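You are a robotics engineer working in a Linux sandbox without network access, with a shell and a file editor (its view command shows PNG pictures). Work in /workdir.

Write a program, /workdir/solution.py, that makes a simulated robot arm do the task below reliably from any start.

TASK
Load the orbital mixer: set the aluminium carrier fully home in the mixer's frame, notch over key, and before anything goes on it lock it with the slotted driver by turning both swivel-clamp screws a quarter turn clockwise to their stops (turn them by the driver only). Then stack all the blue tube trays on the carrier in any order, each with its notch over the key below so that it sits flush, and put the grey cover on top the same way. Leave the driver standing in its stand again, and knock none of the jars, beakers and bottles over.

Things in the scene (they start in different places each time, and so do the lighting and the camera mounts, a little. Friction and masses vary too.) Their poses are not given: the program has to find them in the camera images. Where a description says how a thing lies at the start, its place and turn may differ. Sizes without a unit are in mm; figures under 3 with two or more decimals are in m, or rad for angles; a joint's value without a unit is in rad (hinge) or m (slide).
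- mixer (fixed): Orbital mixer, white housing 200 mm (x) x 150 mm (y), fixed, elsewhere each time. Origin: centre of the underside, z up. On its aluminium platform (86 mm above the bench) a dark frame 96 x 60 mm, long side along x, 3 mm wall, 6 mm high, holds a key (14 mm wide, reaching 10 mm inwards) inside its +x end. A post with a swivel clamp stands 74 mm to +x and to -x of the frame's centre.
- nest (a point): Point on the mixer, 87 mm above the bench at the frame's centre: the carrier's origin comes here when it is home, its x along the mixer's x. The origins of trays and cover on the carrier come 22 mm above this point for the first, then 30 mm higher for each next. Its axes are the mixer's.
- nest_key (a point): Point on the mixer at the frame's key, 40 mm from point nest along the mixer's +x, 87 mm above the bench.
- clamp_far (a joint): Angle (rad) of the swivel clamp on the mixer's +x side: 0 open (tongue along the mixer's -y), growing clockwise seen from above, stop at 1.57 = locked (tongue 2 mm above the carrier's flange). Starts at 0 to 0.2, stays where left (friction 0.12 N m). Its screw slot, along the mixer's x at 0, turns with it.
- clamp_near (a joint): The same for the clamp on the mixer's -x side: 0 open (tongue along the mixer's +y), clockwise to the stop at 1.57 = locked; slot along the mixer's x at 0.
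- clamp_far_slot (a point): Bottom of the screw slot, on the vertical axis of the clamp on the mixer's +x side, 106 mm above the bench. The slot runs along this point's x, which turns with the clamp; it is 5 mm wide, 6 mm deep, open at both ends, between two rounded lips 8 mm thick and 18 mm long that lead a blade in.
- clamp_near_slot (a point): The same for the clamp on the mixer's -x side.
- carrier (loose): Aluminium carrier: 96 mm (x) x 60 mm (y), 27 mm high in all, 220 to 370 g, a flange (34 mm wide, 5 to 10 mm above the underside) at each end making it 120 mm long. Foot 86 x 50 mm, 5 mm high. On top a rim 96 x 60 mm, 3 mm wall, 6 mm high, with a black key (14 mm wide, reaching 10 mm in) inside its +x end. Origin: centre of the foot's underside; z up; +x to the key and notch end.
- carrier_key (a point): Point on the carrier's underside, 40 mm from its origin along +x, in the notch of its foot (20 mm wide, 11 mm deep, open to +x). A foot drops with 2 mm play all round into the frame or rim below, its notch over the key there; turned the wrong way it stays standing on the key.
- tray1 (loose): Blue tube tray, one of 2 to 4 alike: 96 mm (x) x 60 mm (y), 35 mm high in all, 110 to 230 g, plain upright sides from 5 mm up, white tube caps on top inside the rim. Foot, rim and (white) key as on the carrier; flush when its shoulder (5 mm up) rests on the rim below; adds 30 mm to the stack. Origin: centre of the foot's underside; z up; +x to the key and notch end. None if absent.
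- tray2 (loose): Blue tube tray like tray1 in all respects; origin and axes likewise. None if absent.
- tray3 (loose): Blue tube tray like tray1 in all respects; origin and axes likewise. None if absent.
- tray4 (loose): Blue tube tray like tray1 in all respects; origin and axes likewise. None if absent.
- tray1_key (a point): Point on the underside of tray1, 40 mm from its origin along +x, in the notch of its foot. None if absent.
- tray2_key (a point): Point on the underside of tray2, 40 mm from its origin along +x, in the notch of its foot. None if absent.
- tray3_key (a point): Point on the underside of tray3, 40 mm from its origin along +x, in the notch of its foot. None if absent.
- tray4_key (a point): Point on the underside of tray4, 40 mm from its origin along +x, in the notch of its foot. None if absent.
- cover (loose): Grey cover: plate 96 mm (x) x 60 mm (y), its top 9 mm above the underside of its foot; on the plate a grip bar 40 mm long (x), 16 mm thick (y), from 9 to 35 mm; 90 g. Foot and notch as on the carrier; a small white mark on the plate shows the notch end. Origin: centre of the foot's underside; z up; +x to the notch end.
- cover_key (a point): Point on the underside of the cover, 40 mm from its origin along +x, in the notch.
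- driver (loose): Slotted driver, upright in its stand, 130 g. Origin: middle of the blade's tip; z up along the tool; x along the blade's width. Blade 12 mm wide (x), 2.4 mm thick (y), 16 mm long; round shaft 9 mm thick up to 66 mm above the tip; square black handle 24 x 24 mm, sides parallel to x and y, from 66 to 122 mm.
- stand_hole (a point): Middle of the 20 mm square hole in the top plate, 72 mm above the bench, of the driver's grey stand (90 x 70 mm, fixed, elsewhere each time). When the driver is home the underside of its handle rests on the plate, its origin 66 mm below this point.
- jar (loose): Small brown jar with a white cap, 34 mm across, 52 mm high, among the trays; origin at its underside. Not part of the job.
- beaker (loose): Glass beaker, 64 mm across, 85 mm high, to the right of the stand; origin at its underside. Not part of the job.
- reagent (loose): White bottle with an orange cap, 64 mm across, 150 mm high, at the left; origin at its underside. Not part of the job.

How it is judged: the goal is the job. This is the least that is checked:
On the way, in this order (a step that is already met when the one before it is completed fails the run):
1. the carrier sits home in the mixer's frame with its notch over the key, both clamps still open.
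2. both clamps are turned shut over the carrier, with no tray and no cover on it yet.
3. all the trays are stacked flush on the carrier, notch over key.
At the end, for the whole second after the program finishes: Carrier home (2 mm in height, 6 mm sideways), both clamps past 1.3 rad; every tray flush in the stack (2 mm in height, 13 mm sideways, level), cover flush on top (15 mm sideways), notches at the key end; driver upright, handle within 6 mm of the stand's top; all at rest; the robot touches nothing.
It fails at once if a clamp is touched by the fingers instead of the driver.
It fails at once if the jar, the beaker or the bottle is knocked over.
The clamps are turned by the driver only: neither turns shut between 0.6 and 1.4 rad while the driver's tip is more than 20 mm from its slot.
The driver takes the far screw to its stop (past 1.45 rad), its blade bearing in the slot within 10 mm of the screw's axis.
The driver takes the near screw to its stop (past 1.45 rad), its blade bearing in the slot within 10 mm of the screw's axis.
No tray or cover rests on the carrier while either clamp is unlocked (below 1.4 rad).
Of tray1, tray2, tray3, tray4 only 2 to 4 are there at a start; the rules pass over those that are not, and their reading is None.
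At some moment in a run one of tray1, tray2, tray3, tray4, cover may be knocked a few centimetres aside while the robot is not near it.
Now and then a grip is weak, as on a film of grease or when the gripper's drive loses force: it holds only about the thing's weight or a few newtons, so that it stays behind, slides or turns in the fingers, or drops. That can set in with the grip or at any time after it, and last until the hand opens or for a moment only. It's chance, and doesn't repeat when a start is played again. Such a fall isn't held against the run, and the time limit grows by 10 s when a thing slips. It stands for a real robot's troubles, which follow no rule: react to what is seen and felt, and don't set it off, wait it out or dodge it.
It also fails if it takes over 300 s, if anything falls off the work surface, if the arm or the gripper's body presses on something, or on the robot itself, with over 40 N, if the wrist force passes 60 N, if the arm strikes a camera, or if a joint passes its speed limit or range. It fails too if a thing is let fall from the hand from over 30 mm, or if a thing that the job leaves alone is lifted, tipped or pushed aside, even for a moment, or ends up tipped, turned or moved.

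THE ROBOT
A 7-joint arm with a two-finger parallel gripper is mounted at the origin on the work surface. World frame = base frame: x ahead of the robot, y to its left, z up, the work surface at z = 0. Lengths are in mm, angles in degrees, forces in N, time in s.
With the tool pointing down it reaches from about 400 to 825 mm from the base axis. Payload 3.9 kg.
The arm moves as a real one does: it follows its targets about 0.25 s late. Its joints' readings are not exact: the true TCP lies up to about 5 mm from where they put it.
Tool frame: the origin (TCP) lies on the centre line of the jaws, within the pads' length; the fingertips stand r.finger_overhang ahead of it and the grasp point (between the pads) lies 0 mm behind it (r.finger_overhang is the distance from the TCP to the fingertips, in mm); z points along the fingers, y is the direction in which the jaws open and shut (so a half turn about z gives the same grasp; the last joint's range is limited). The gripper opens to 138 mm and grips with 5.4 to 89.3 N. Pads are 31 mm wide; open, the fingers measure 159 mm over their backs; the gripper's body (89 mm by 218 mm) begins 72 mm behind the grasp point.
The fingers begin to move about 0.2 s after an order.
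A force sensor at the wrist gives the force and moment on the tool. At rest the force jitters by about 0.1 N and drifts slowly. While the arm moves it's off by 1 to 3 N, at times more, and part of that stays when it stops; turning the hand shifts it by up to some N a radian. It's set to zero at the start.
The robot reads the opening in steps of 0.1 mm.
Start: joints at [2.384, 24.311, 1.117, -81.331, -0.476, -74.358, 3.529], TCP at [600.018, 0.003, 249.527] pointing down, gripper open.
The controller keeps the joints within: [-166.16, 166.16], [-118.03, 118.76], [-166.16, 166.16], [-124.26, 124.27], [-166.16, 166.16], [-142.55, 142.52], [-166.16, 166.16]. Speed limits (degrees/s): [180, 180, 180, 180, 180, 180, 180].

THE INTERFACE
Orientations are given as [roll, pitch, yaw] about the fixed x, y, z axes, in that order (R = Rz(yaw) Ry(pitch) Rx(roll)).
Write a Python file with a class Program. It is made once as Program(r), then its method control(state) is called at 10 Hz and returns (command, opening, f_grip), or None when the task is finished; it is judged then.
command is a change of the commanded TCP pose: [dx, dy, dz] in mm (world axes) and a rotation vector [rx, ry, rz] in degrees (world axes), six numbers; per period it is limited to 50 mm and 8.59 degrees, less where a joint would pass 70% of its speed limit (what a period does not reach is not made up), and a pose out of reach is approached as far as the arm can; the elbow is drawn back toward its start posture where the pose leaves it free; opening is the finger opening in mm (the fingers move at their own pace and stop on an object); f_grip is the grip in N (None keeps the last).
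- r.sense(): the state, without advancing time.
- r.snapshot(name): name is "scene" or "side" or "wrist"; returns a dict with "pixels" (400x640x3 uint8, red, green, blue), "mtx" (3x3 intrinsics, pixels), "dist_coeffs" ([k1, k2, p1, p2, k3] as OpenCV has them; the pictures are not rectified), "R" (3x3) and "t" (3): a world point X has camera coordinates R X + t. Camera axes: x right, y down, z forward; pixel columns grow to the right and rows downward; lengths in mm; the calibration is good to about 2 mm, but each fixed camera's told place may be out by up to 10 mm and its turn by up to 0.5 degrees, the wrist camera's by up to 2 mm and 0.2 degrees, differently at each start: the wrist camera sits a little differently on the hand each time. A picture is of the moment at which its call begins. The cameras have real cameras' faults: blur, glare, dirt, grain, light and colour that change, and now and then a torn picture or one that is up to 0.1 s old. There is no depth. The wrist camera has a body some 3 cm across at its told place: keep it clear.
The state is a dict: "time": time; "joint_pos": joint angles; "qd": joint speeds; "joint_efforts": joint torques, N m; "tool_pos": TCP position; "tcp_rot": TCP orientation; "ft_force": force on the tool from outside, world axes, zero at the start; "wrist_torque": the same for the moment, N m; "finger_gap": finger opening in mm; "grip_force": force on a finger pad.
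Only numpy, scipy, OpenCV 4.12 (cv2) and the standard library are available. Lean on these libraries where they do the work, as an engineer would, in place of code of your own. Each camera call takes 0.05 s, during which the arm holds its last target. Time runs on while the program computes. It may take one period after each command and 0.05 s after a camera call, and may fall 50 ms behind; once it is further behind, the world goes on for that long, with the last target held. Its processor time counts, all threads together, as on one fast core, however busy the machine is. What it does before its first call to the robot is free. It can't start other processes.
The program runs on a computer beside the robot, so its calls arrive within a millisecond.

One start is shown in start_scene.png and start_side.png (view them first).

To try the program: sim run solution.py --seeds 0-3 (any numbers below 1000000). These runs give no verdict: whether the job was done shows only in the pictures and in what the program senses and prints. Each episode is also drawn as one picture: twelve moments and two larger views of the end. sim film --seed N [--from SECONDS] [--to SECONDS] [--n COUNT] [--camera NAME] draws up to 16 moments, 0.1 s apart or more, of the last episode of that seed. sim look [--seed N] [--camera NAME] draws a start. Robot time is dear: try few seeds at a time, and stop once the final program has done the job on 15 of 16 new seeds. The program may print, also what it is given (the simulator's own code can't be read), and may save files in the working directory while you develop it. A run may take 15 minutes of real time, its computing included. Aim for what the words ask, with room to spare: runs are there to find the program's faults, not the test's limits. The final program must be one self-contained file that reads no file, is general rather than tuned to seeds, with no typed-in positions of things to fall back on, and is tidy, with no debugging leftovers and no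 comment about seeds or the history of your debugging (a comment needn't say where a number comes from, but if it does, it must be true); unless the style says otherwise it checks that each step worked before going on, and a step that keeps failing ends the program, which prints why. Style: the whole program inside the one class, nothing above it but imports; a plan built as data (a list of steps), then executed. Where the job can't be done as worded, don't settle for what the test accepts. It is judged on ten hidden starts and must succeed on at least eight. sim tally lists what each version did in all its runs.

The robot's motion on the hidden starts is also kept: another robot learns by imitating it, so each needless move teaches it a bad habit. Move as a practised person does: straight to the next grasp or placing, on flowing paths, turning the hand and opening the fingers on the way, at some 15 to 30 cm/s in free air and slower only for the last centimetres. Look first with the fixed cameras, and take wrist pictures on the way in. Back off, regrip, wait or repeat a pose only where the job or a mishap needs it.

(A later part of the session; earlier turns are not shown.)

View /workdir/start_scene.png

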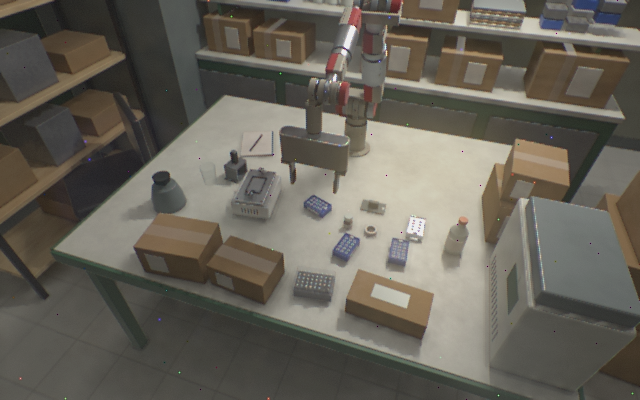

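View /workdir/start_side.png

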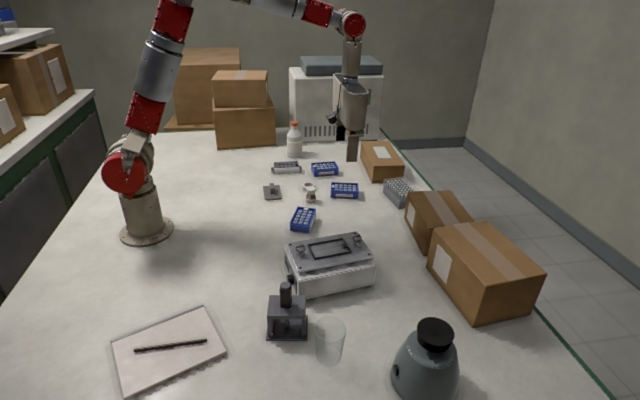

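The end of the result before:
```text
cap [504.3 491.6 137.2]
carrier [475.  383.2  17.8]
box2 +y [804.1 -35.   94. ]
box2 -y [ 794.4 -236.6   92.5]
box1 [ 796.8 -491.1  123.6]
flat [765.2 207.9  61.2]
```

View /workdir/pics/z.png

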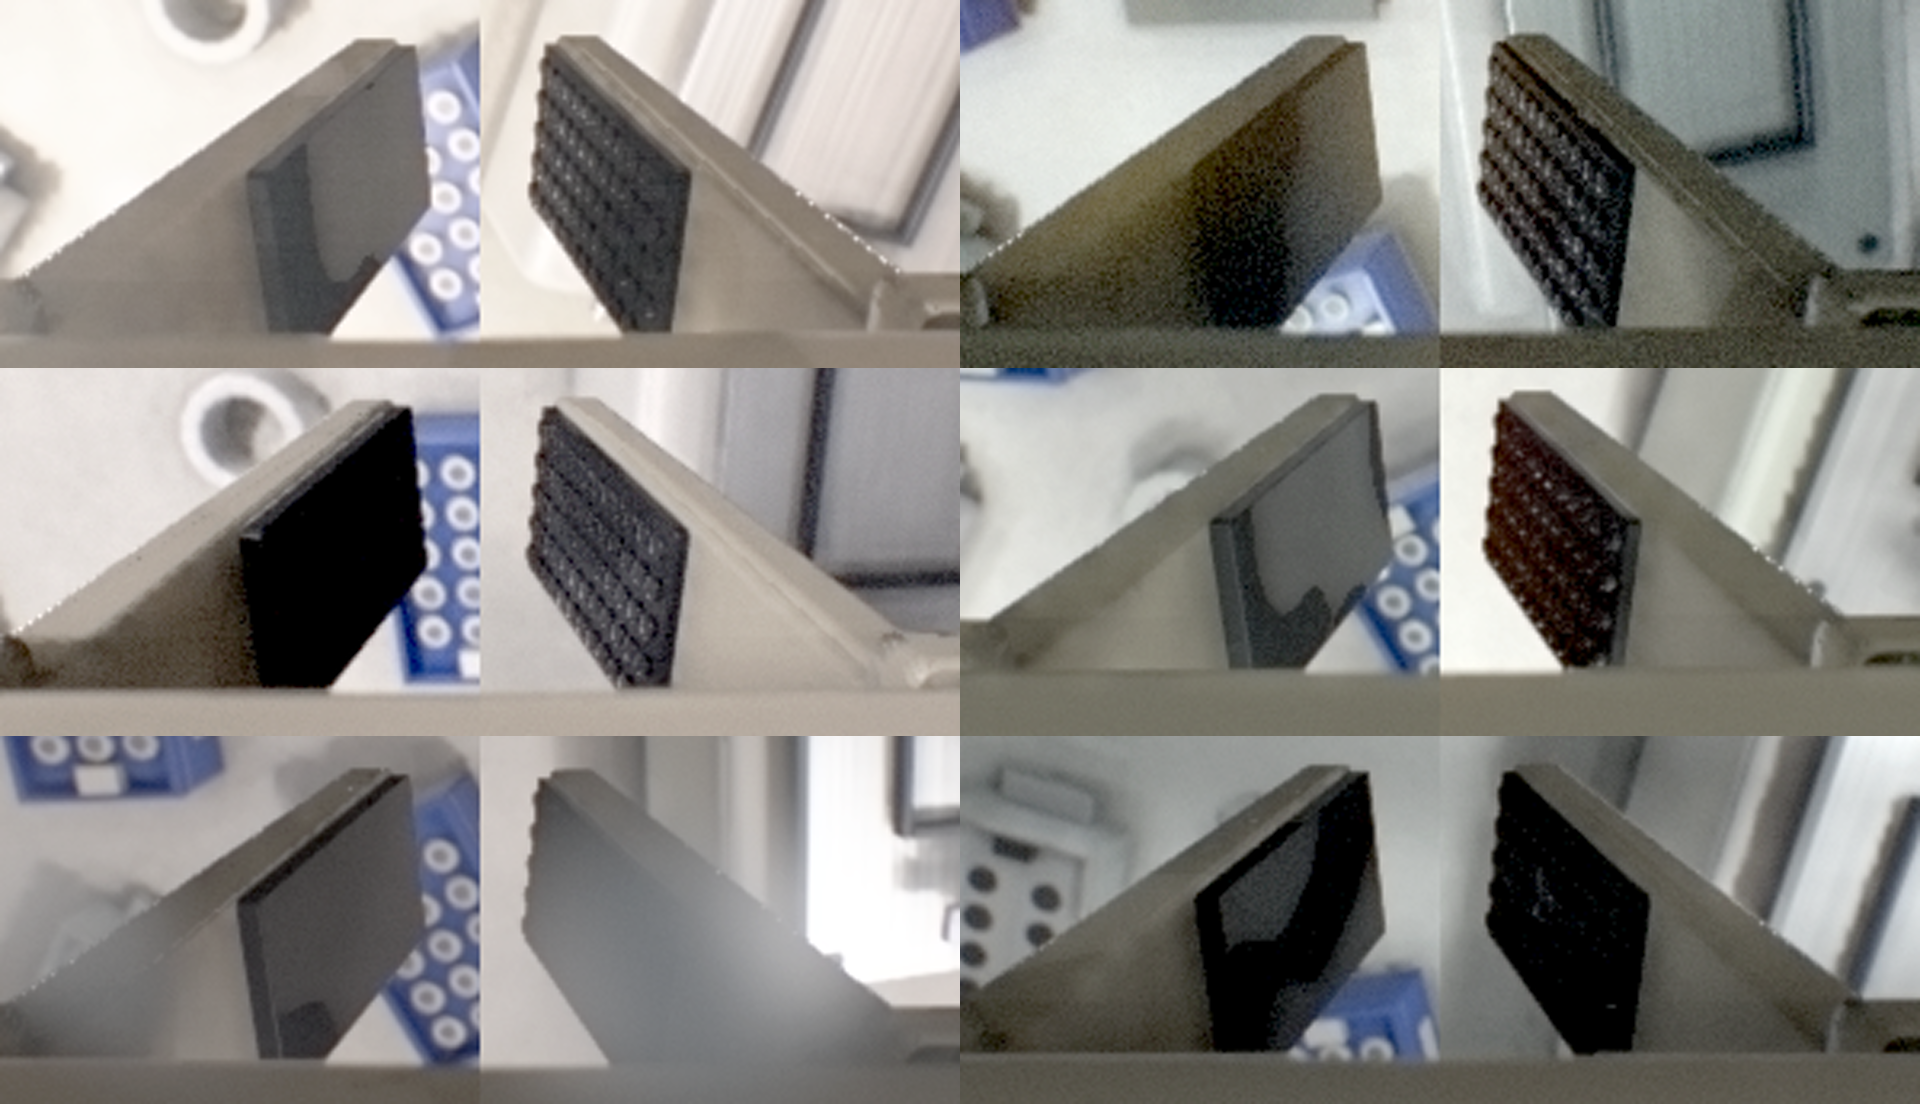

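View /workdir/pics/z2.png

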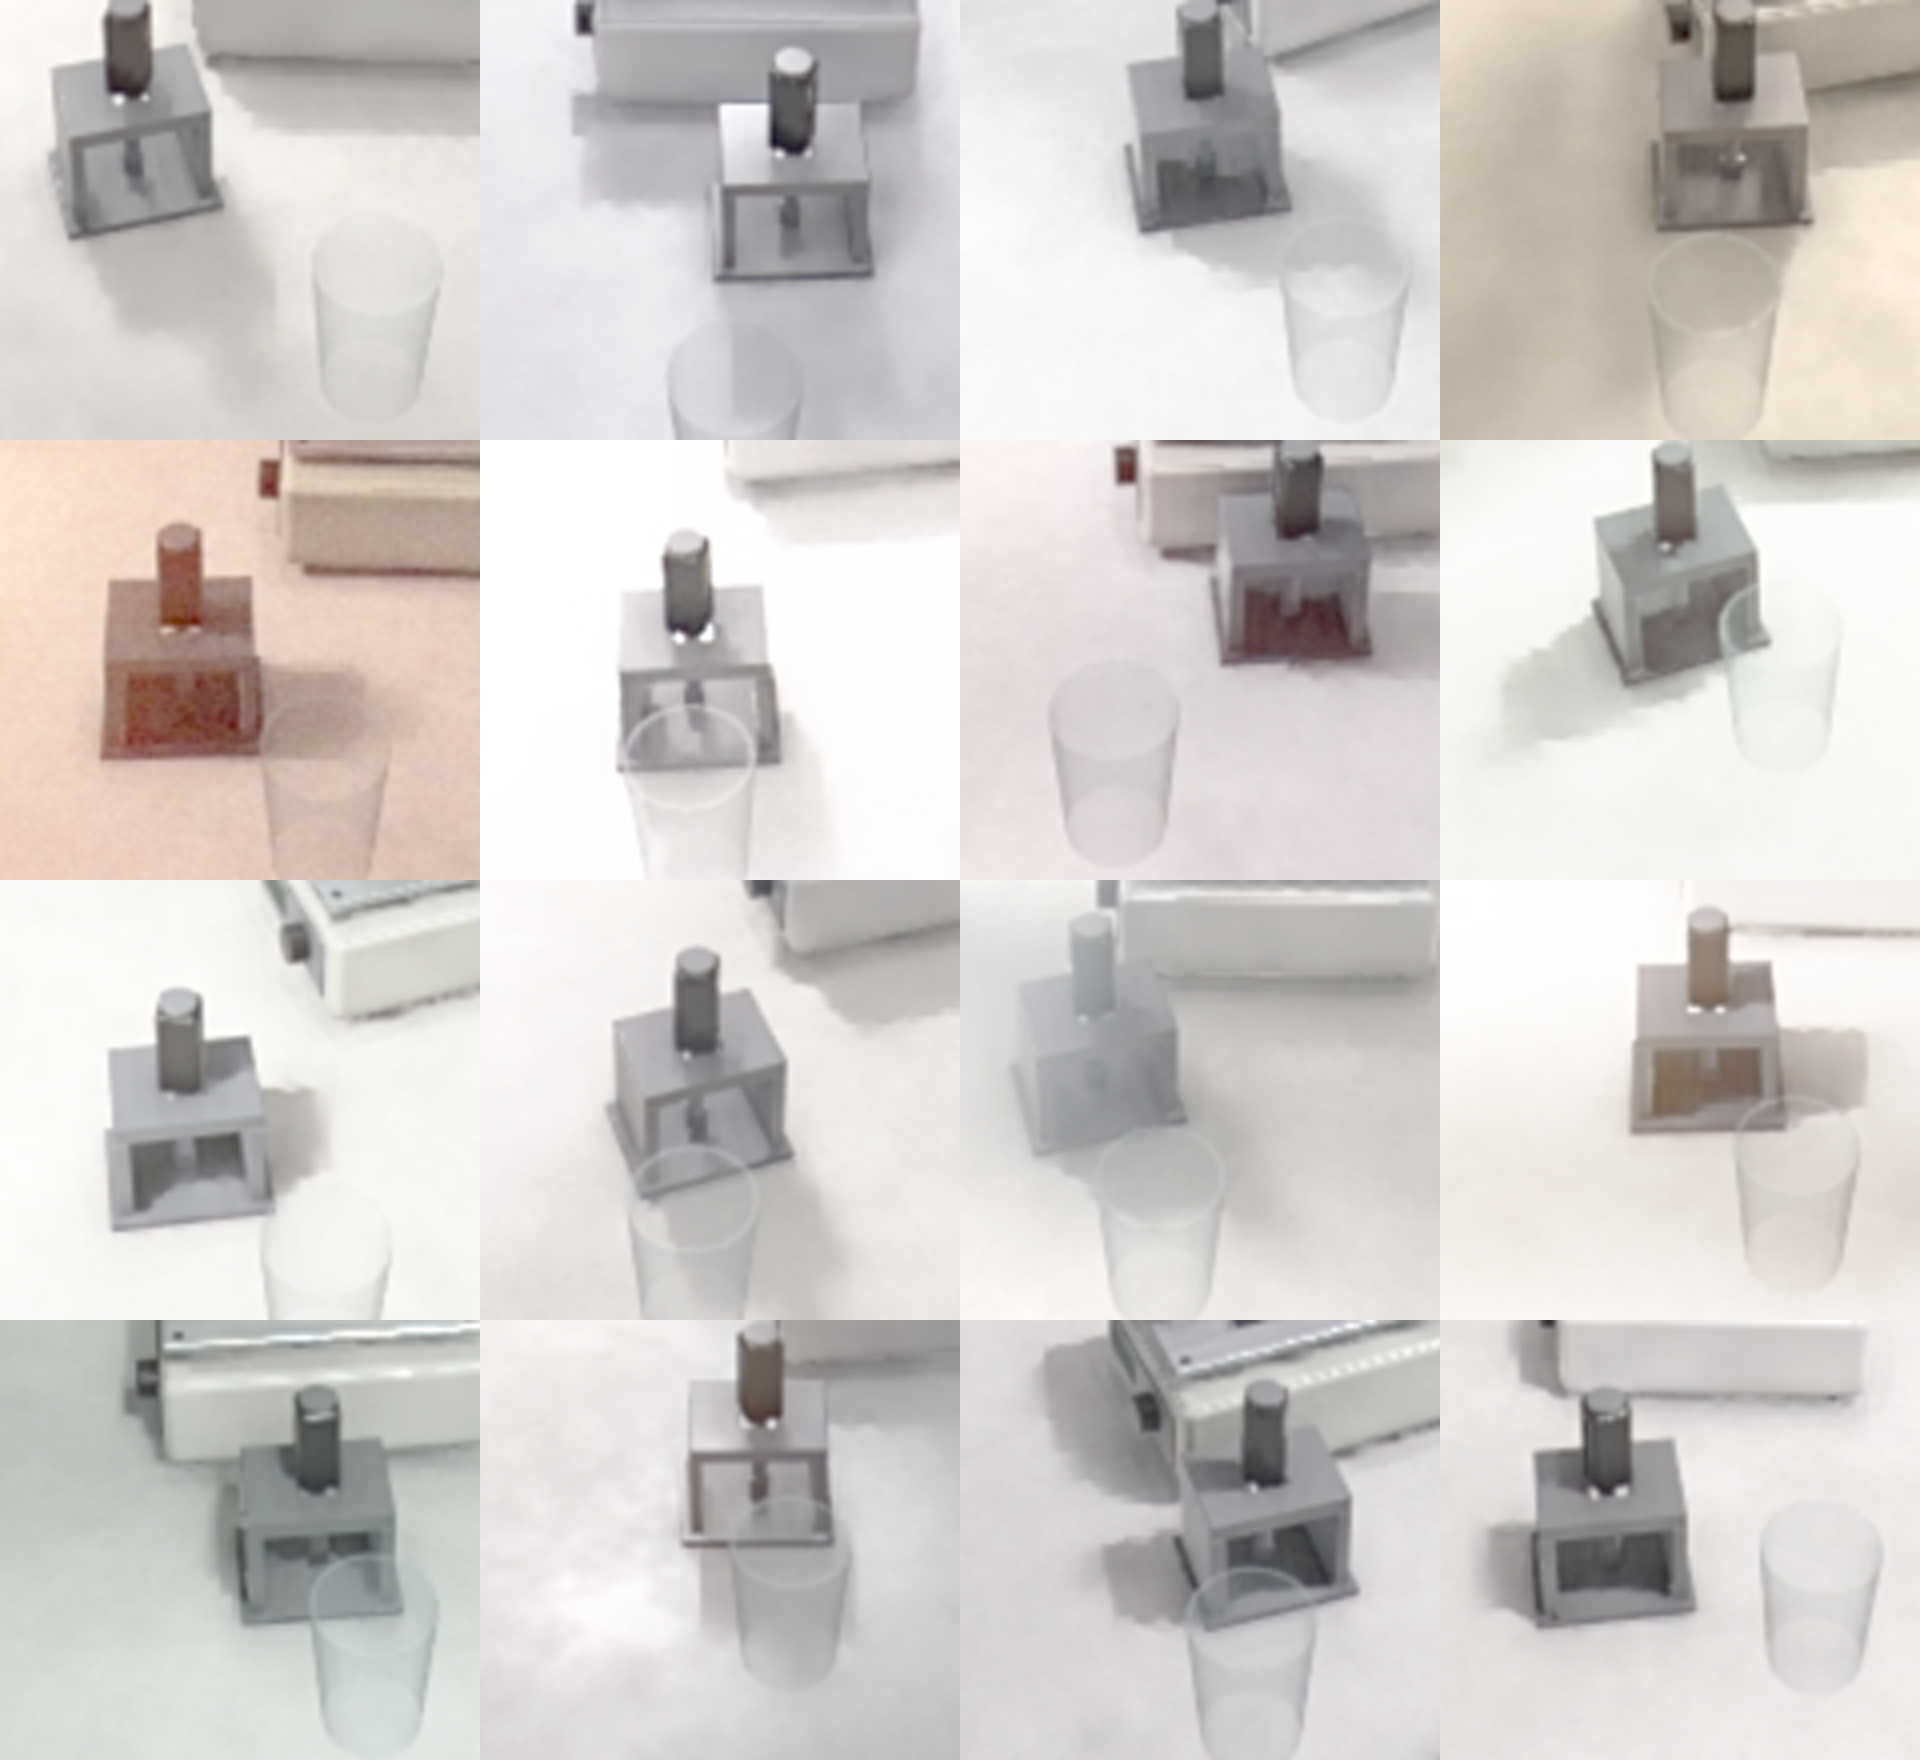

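```bash
cd /workdir; cat > dev/vis.py <<'E'
import cv2
import numpy as np
from numpy.lib.stride_tricks import sliding_window_view
from scipy.spatial.transform import Rotation


class Program:
    # Outlines in each thing's own frame: (shape, x, y, size x, size y, top z, bottom z, shade).
    # Shade +1: brighter inside, -1: darker inside, 0: either. A "hole" has its walls facing inwards.
    SCREWS = [("disc", 88 * i, 47 * j, 7, 7, 86.5, 86.5, -1) for i in (-1, 1) for j in (-1, 1)]
    PLATFORM = [("box", 0, 0, 192, 110, 86, 82, 0)] + SCREWS
    OUTLINES = {
        "tray": [("box", 0, 0, 96, 60, 35, 5, -1), ("box", 40, 0, 10, 14, 35, 35, 1)]
        + [("disc", 15.5 * i - 2, 16.8 * j, d, d, 30, 30, shade)
           for i in range(-2, 3) for j in (-1, 0, 1) for d, shade in ((12, 1), (6.5, -1))],
        "carrier": [("box", 0, 0, 96, 60, 27, 5, 0), ("box", 40, 0, 10, 14, 27, 21, -1)]
        + [("disc", 16 * i - 27, 12 * j, 10, 10, 21, 21, -1) for i in range(4) for j in (-1, 1)],
        "cover": [("box", 0, 0, 96, 60, 9, 5, -1), ("box", 38, 0, 10, 14, 9, 9, 1),
                  ("box", 0, 0, 40, 16, 35, 35, 0)],
        "mixer": PLATFORM + [("box", 0, 0, 96, 60, 92, 86, -1), ("hole", 0, 0, 90, 54, 92, 86, 1),
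                             ("box", 40, 0, 10, 14, 92, 86, -1)],
        "platform": PLATFORM,
        "stand": [("box", 0, 0, 80, 60, 72, 72, -1), ("box", 0, 0, 90, 70, 5, 0, -1)],
        "driver": [("box", 0, 0, 23, 23, 120, 120, -1), ("disc", 0, 0, 21, 21, 123, 123, 1)],
        "jar": [("disc", 0, 0, 32, 32, 52, 52, 1), ("disc", 0, 0, 34, 34, 35, 0, -1)],
        "roll": [("disc", 0, 0, 47, 47, 20, 20, 1), ("disc", 0, 0, 31, 31, 20, 20, -1)],
    }

    def __init__(self, r):
        cv2.setNumThreads(1)
        self.models = {name: self.edge_points(parts) for name, parts in self.OUTLINES.items()}

    @staticmethod
    def edge_points(outlines):
        """Sample outlines into rows of (x, y, top z, bottom z, normal x, normal y, shade, outline)."""
        rows = []
        for index, (shape, x, y, sx, sy, top, bottom, shade) in enumerate(outlines):
            if shape == "disc":
                angles = np.linspace(0, 2 * np.pi, 6 if sx < 7 else 8 if sx < 15 else 20, endpoint=False)
                normals = np.c_[np.cos(angles), np.sin(angles)]
                points = normals * sx / 2
            else:
                points, normals = [], []
                for normal in np.array([(1, 0), (0, 1), (-1, 0), (0, -1)]):
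                    along = normal[::-1] * (sx, sy)
                    count = int(np.clip(np.abs(along).max() / 5, 4, 14))
                    points += [normal * (sx, sy) / 2 + u * along for u in np.linspace(-0.36, 0.36, count)]
                    normals += [normal] * count
            sign = -1 if shape == "hole" else 1
            rows += [(x + p[0], y + p[1], top, bottom, *(sign * n), sign * shade, index)
                     for p, n in zip(points, normals)]
        return np.array(rows, float)

    @staticmethod
    def pose(x=0.0, y=0.0, z=0.0, yaw=0.0, pitch=0.0, roll=0.0):
        matrix = np.eye(4)
        matrix[:3, :3] = Rotation.from_euler("xyz", [roll, pitch, yaw], degrees=True).as_matrix()
        matrix[:3, 3] = x, y, z
        return matrix

    @staticmethod
    def coords(matrix):
        """The inverse of pose(): x, y, z, yaw, pitch, roll."""
        return np.r_[matrix[:3, 3], Rotation.from_matrix(matrix[:3, :3]).as_euler("xyz", degrees=True)[::-1]]

    @staticmethod
    def apply(matrix, points):
        return points @ matrix[:3, :3].T + matrix[:3, 3]

    def view(self, shot):
        camera = np.eye(4)
        camera[:3, :3], camera[:3, 3] = shot["R"], shot["t"]
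        rgb = shot["pixels"].astype(np.float32)
        grey = cv2.GaussianBlur(rgb[..., 0] + rgb[..., 1], (0, 0), 0.7)
        return {"rgb": rgb, "grey": grey, "camera": camera, "eye": np.linalg.inv(camera)[:3, 3],
                "mtx": np.array(shot["mtx"], float), "dist": np.array(shot["dist_coeffs"], float),
                "clear": np.pad(np.ones((grey.shape[0] - 8, grey.shape[1] - 8), np.uint8), 4)}

    def project(self, view, points):
        """Pixels of world points; much quicker on large grids than cv2.projectPoints, which adds derivatives."""
        p = self.apply(view["camera"], points)
        x, y = (np.clip(p[..., i] / np.maximum(p[..., 2], 1), -1.3, 1.3) for i in (0, 1))
        k1, k2, p1, p2, k3 = view["dist"]
        r2 = x * x + y * y
        gain = 1 + r2 * (k1 + r2 * (k2 + r2 * k3))
        lens = np.stack([x * gain + 2 * p1 * x * y + p2 * (r2 + 2 * x * x),
                         y * gain + 2 * p2 * x * y + p1 * (r2 + 2 * y * y)], -1)
        return lens * np.diag(view["mtx"])[:2] + view["mtx"][:2, 2]

    @staticmethod
    def sample(image, pixels):
        return cv2.remap(image, pixels.astype(np.float32), None, cv2.INTER_LINEAR, borderMode=cv2.BORDER_REPLICATE)

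    def plan_pixels(self, view, xs, ys, z):
        return self.project(view, np.stack(np.broadcast_arrays(xs[:, None], ys[None, :], z), -1))

    def silhouette(self, model, pose, eye):
        """World points and normals of a model's edges; a wall facing the camera shows its lower edge."""
        normals = model[:, 4:6] @ pose[:3, :2].T
        top, bottom = self.apply(pose, model[:, :3]), self.apply(pose, model[:, [0, 1, 3]])
        facing = ((eye - top) * normals).sum(1) > 0
        return np.where(facing[:, None], bottom, top), normals

    def scores(self, view, kind, xs, ys, z, yaws):
        """How well the picture's edge directions match an upright model, for each yaw, x and y."""
        model, step = self.models[kind], xs[1] - xs[0]
        pad = int(np.hypot(*model[:, :2].T).max() / step) + 2
        wide = [g[0] + step * np.arange(-pad, len(g) + pad) for g in (xs, ys)]
        levels = np.unique(model[:, 2:4])
        bins = np.arange(16) * np.pi / 8
        maps = []
        for level in levels:
            pixels = self.plan_pixels(view, *wide, z + level)
            plan = self.sample(view["grey"], pixels)
            gx, gy = cv2.Sobel(plan, -1, 0, 1) / 8, cv2.Sobel(plan, -1, 1, 0) / 8
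            size = np.hypot(gx, gy) + 1e-3
            strength = size / np.hypot(size, 0.03 * plan + 2) * self.sample(view["clear"], pixels)
            half = [(gx * np.float32(np.cos(a)) + gy * np.float32(np.sin(a))) / size for a in bins[:8]]
            signed = [cv2.GaussianBlur(c * c * c * strength, (3, 3), 0.7) for c in half]
            either = [cv2.GaussianBlur((1.5 * c * c - 0.75) * strength, (3, 3), 0.7) for c in half]
            maps.append(signed + [-m for m in signed] + either)
        windows = sliding_window_view(np.array(maps), (len(xs), len(ys)), axis=(2, 3))
        centre = np.array([xs.mean(), ys.mean(), z])
        result = np.zeros((len(yaws), len(xs), len(ys)), np.float32)
        for total, yaw in zip(result, yaws):
            points, normals = self.silhouette(model, self.pose(*centre, yaw), view["eye"])
            points -= centre
            direction = np.rint(np.arctan2(normals[:, 1], normals[:, 0]) / bins[1]).astype(int)
            channel = np.where(model[:, 6] == 0, 16 + direction % 8, (direction + 8 * (model[:, 6] > 0)) % 16)
            level = np.abs(points[:, 2:] - levels).argmin(1)
            i, j = np.rint(points[:, :2] / step).astype(int).T + pad
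            for index in zip(level, channel, i, j):
                total += windows[index]
        return result / len(model)

    def fit(self, view, kind, guess, slack, reaches=(5, 3, 2)):
        """Fit a model's edges to a picture, from a guess that is good to `slack` (x, y, z, yaw, pitch, roll).

        Returns the pose and the share of the model's edge points that were found on it."""
        model, pose, shift = self.models[kind], guess, np.zeros(6)
        for reach in reaches:
            points, normals = self.silhouette(model, pose, view["eye"])
            pixels = self.project(view, points)
            along = self.project(view, points + np.cross(pose[:3, 2], normals)) - pixels
            along /= np.linalg.norm(along, axis=1, keepdims=True) + 1e-9
            across = along[:, ::-1] * (1, -1)
            across *= np.sign(((self.project(view, points + normals) - pixels) * across).sum(1))[:, None]
            offsets = np.arange(-reach - 1, reach + 1.1, 0.5)
            lines = pixels[:, None] + offsets[:, None] * across[:, None]
            profile = sum(self.sample(view["grey"], lines + k * along[:, None]) for k in (-0.7, 0.7)) / 2
            slope = profile[:, 2:] - profile[:, :-2]
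            slope = np.where(model[:, 6:7] == 0, np.abs(slope), -model[:, 6:7] * slope)
            peaks = (slope[:, 1:-1] >= slope[:, :-2]) & (slope[:, 1:-1] > slope[:, 2:])
            best = (slope[:, 1:-1] * peaks * np.exp(-(offsets[2:-2] / reach) ** 2)).argmax(1)
            rows = np.arange(len(model))
            a, b, c = (slope[rows, best + k] for k in range(3))
            found = offsets[2:-2][best] + 0.25 * (a - c) / np.minimum(a - 2 * b + c, -1e-3)
            contrast = b / (profile.mean(1) + 30)
            usable = peaks[rows, best] & (contrast > 0.015) & (self.sample(view["clear"], pixels[None])[0] > 0)
            weight = usable * np.clip(contrast / 0.08, 0, 1) / 0.5 ** 2
            arms = points - pose[:3, 3]
            moves = [*pose[:3, :3].T] + [np.radians(np.cross(pose[:3, k], arms)) for k in (2, 1, 0)]
            jacobian = np.stack([((self.project(view, points + m) - pixels) * across).sum(1) for m in moves], 1)
            found, change, prior = np.where(usable, found, 0), np.zeros(6), 1 / np.square(slack)
            for scale in (reach, reach / 2, reach / 4, reach / 4):
                w = weight / (1 + ((found - jacobian @ change) / scale) ** 2) ** 2
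                change = np.linalg.solve((jacobian.T * w) @ jacobian + np.diag(prior),
                                         (jacobian.T * w) @ found - prior * shift)
            shift += change
            pose = pose @ self.pose(*change)
        self.dbg = pixels, across, found, usable, found - jacobian @ change
        return pose, np.mean(usable & (np.abs(found - jacobian @ change) < 0.8))
E
cat > dev/t1.py <<'E'
import sys,pickle,time,numpy as np,cv2
sys.path.insert(0,'dev'); from vis import Program
from scipy.spatial.transform import Rotation as Ro
np.set_printoptions(precision=2,suppress=True,linewidth=200)
p=Program(None)
log,pics=pickle.load(open('data/p1.pkl','rb'))
P=[q for q in pics if q[0]!='mv'][1:]; M=[q for q in pics if q[0]=='mv']
d=np.array([1.11,-0.16,0.79,-0.11,-0.09,0.07]); dR=Ro.from_rotvec(np.radians(d[3:])).as_matrix()
def V(q):
    c=dict(q[3]); c['R']=dR@c['R']; c['t']=dR@c['t']+d[:3]; v=p.view(c); v['clear'][312:]=0; return v
def find(v,kind,x,y,z,show=None):
    t=time.process_time()
    xs=x+np.arange(-20,21,2.);ys=y+np.arange(-20,21,2.);yaws=np.arange(0,360,5)
    S=p.scores(v,kind,xs,ys,z,yaws); k,i,j=np.unravel_index(S.argmax(),S.shape); t1=time.process_time()
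    T,q=p.fit(v,kind,p.pose(xs[i],ys[j],z,yaws[k]),[5,5,5,5,.01,.01])
    print(kind,'%.2f flip %.2f'%(S.max(),S[(k+36)%72].max()),p.coords(T)[:4],'q %.2f'%q,'ms',int(1e3*(t1-t)),int(1e3*(time.process_time()-t1)))
    if show is not None:
        px,ac,f,us,res=p.dbg; c=px.mean(0); h=max(np.ptp(px,axis=0).max()*.6,20); s=240/h
        im=cv2.warpAffine(v['rgb'],np.array([[s,0,240-s*c[0]],[0,s,240-s*c[1]]]),(480,480),flags=cv2.INTER_CUBIC).clip(0,255).astype(np.uint8)
        for a,u,r in zip(px,us,res): cv2.circle(im,tuple(int(k) for k in (a-c)*s+240),2,(0,255,0) if u and abs(r)<.8 else (255,0,0),-1)
        show.append(im)
    return T
if __name__=='__main__':
  sh=[]
  for i,k,x,y,z in [(0,'tray',600,-25,3),(1,'tray',600,-25,3),(2,'cover',426,37,3),(3,'cover',426,37,3),(4,'carrier',450,382,3),(5,'carrier',450,382,3),(7,'mixer',554,-221,3),(10,'mixer',554,-221,3),(17,'stand',388,-370,3),(15,'stand',388,-370,3),(17,'driver',388,-370,9),(16,'driver',388,-370,9),(15,'driver',388,-370,9),(18,'driver',388,-370,9),(2,'roll',554,238,3),(3,'jar',519,82,3)]:
    find(V(P[i]),k,x,y,z,sh)
  cv2.imwrite('pics/z.png',np.vstack([np.hstack(sh[4*k:4*k+4]) for k in range(4)])[...,::-1])
  for i in range(6,16): find(V(P[i]),'mixer',554,-221,3)
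  for q in M[3:]: print(q[2]['tool_pos'],end=' '); find(V(q),'tray',600,-25,3)
E
OMP_NUM_THREADS=1 python3 dev/t1.py
```

View /workdir/pics/z.png

```text
tray 0.45 flip 0.38 [595.82 -22.13   1.03 -25.24] q 0.81 ms 34 3
tray 0.46 flip 0.38 [595.87 -22.14   2.08 -25.21] q 0.78 ms 33 3
cover 0.60 flip 0.49 [427.23  37.53  11.5   -3.19] q 0.59 ms 14 2
cover 0.57 flip 0.43 [425.93  37.99   6.22  -3.58] q 0.45 ms 15 2
carrier 0.67 flip 0.59 [449.48 384.77   1.85 -38.23] q 0.87 ms 19 2
carrier 0.63 flip 0.54 [449.88 384.2    4.52 -38.04] q 0.71 ms 18 3
mixer 0.51 flip 0.47 [ 553.94 -220.86    2.57  -13.61] q 0.69 ms 36 3
mixer 0.59 flip 0.55 [ 553.86 -221.25    2.72  -13.53] q 0.83 ms 29 3
stand 0.64 flip 0.64 [ 389.31 -369.61    7.47    5.77] q 0.50 ms 16 2
stand 0.42 flip 0.42 [ 387.25 -368.26   -0.42    5.48] q 0.55 ms 15 2
driver 0.45 flip 0.45 [ 387.69 -366.94    3.37   68.23] q 1.00 ms 7 2
driver 0.25 flip 0.25 [ 385.99 -366.45    5.59   66.54] q 0.64 ms 7 2
driver 0.37 flip 0.37 [ 386.16 -366.15    4.    156.33] q 0.83 ms 7 2
driver 0.35 flip 0.35 [ 387.09 -366.62    3.26   67.63] q 0.78 ms 7 2
roll 0.78 flip 0.78 [554.78 238.27   3.55  15.  ] q 0.85 ms 7 2
jar 0.34 flip 0.34 [ 519.57   81.37    7.29 -165.  ] q 0.30 ms 8 2
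mixer 0.53 flip 0.49 [ 553.97 -221.06    3.35  -13.58] q 0.89 ms 31 3
mixer 0.51 flip 0.47 [ 553.94 -220.86    2.57  -13.61] q 0.69 ms 31 3
mixer 0.33 flip 0.29 [ 553.81 -220.8     2.3   -13.56] q 0.41 ms 31 3
mixer 0.46 flip 0.42 [ 553.91 -220.85    2.34  -13.52] q 0.61 ms 30 3
mixer 0.59 flip 0.55 [ 553.86 -221.25    2.72  -13.53] q 0.83 ms 31 3
mixer 0.54 flip 0.49 [ 554.04 -221.35    2.72  -13.55] q 0.89 ms 31 3
mixer 0.57 flip 0.53 [ 554.08 -220.89    2.39  -13.62] q 0.77 ms 29 3
mixer 0.53 flip 0.47 [ 553.8  -220.85    2.49  -13.44] q 0.80 ms 32 3
mixer 0.54 flip 0.49 [ 553.64 -220.79    2.77  -13.33] q 0.83 ms 32 3
mixer 0.55 flip 0.49 [ 554.38 -221.38    2.55  -13.4 ] q 0.61 ms 30 3
[462.34 197.46 225.29] tray 0.32 flip 0.31 [597.41 -24.49  -0.12 -24.9 ] q 0.58 ms 34 3
[475.36 120.45 228.06] tray 0.40 flip 0.33 [596.66 -22.12   4.09 -24.84] q 0.61 ms 33 3
[484.01  42.12 229.73] tray 0.45 flip 0.36 [596.54 -22.46   3.8  -24.95] q 0.59 ms 33 3
[493.08 -39.12 233.76] tray 0.42 flip 0.33 [596.71 -22.2   -0.5  -24.83] q 0.54 ms 34 3
[ 506.44 -111.21  236.45] tray 0.35 flip 0.27 [596.26 -21.68   1.48 -25.19] q 0.56 ms 32 3
[ 514.1  -174.86  238.97] tray 0.34 flip 0.26 [596.01 -21.5    2.14 -25.39] q 0.56 ms 33 3
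[ 525.14 -212.33  239.74] tray 0.33 flip 0.26 [595.79 -20.37   0.38 -25.44] q 0.66 ms 32 3
```

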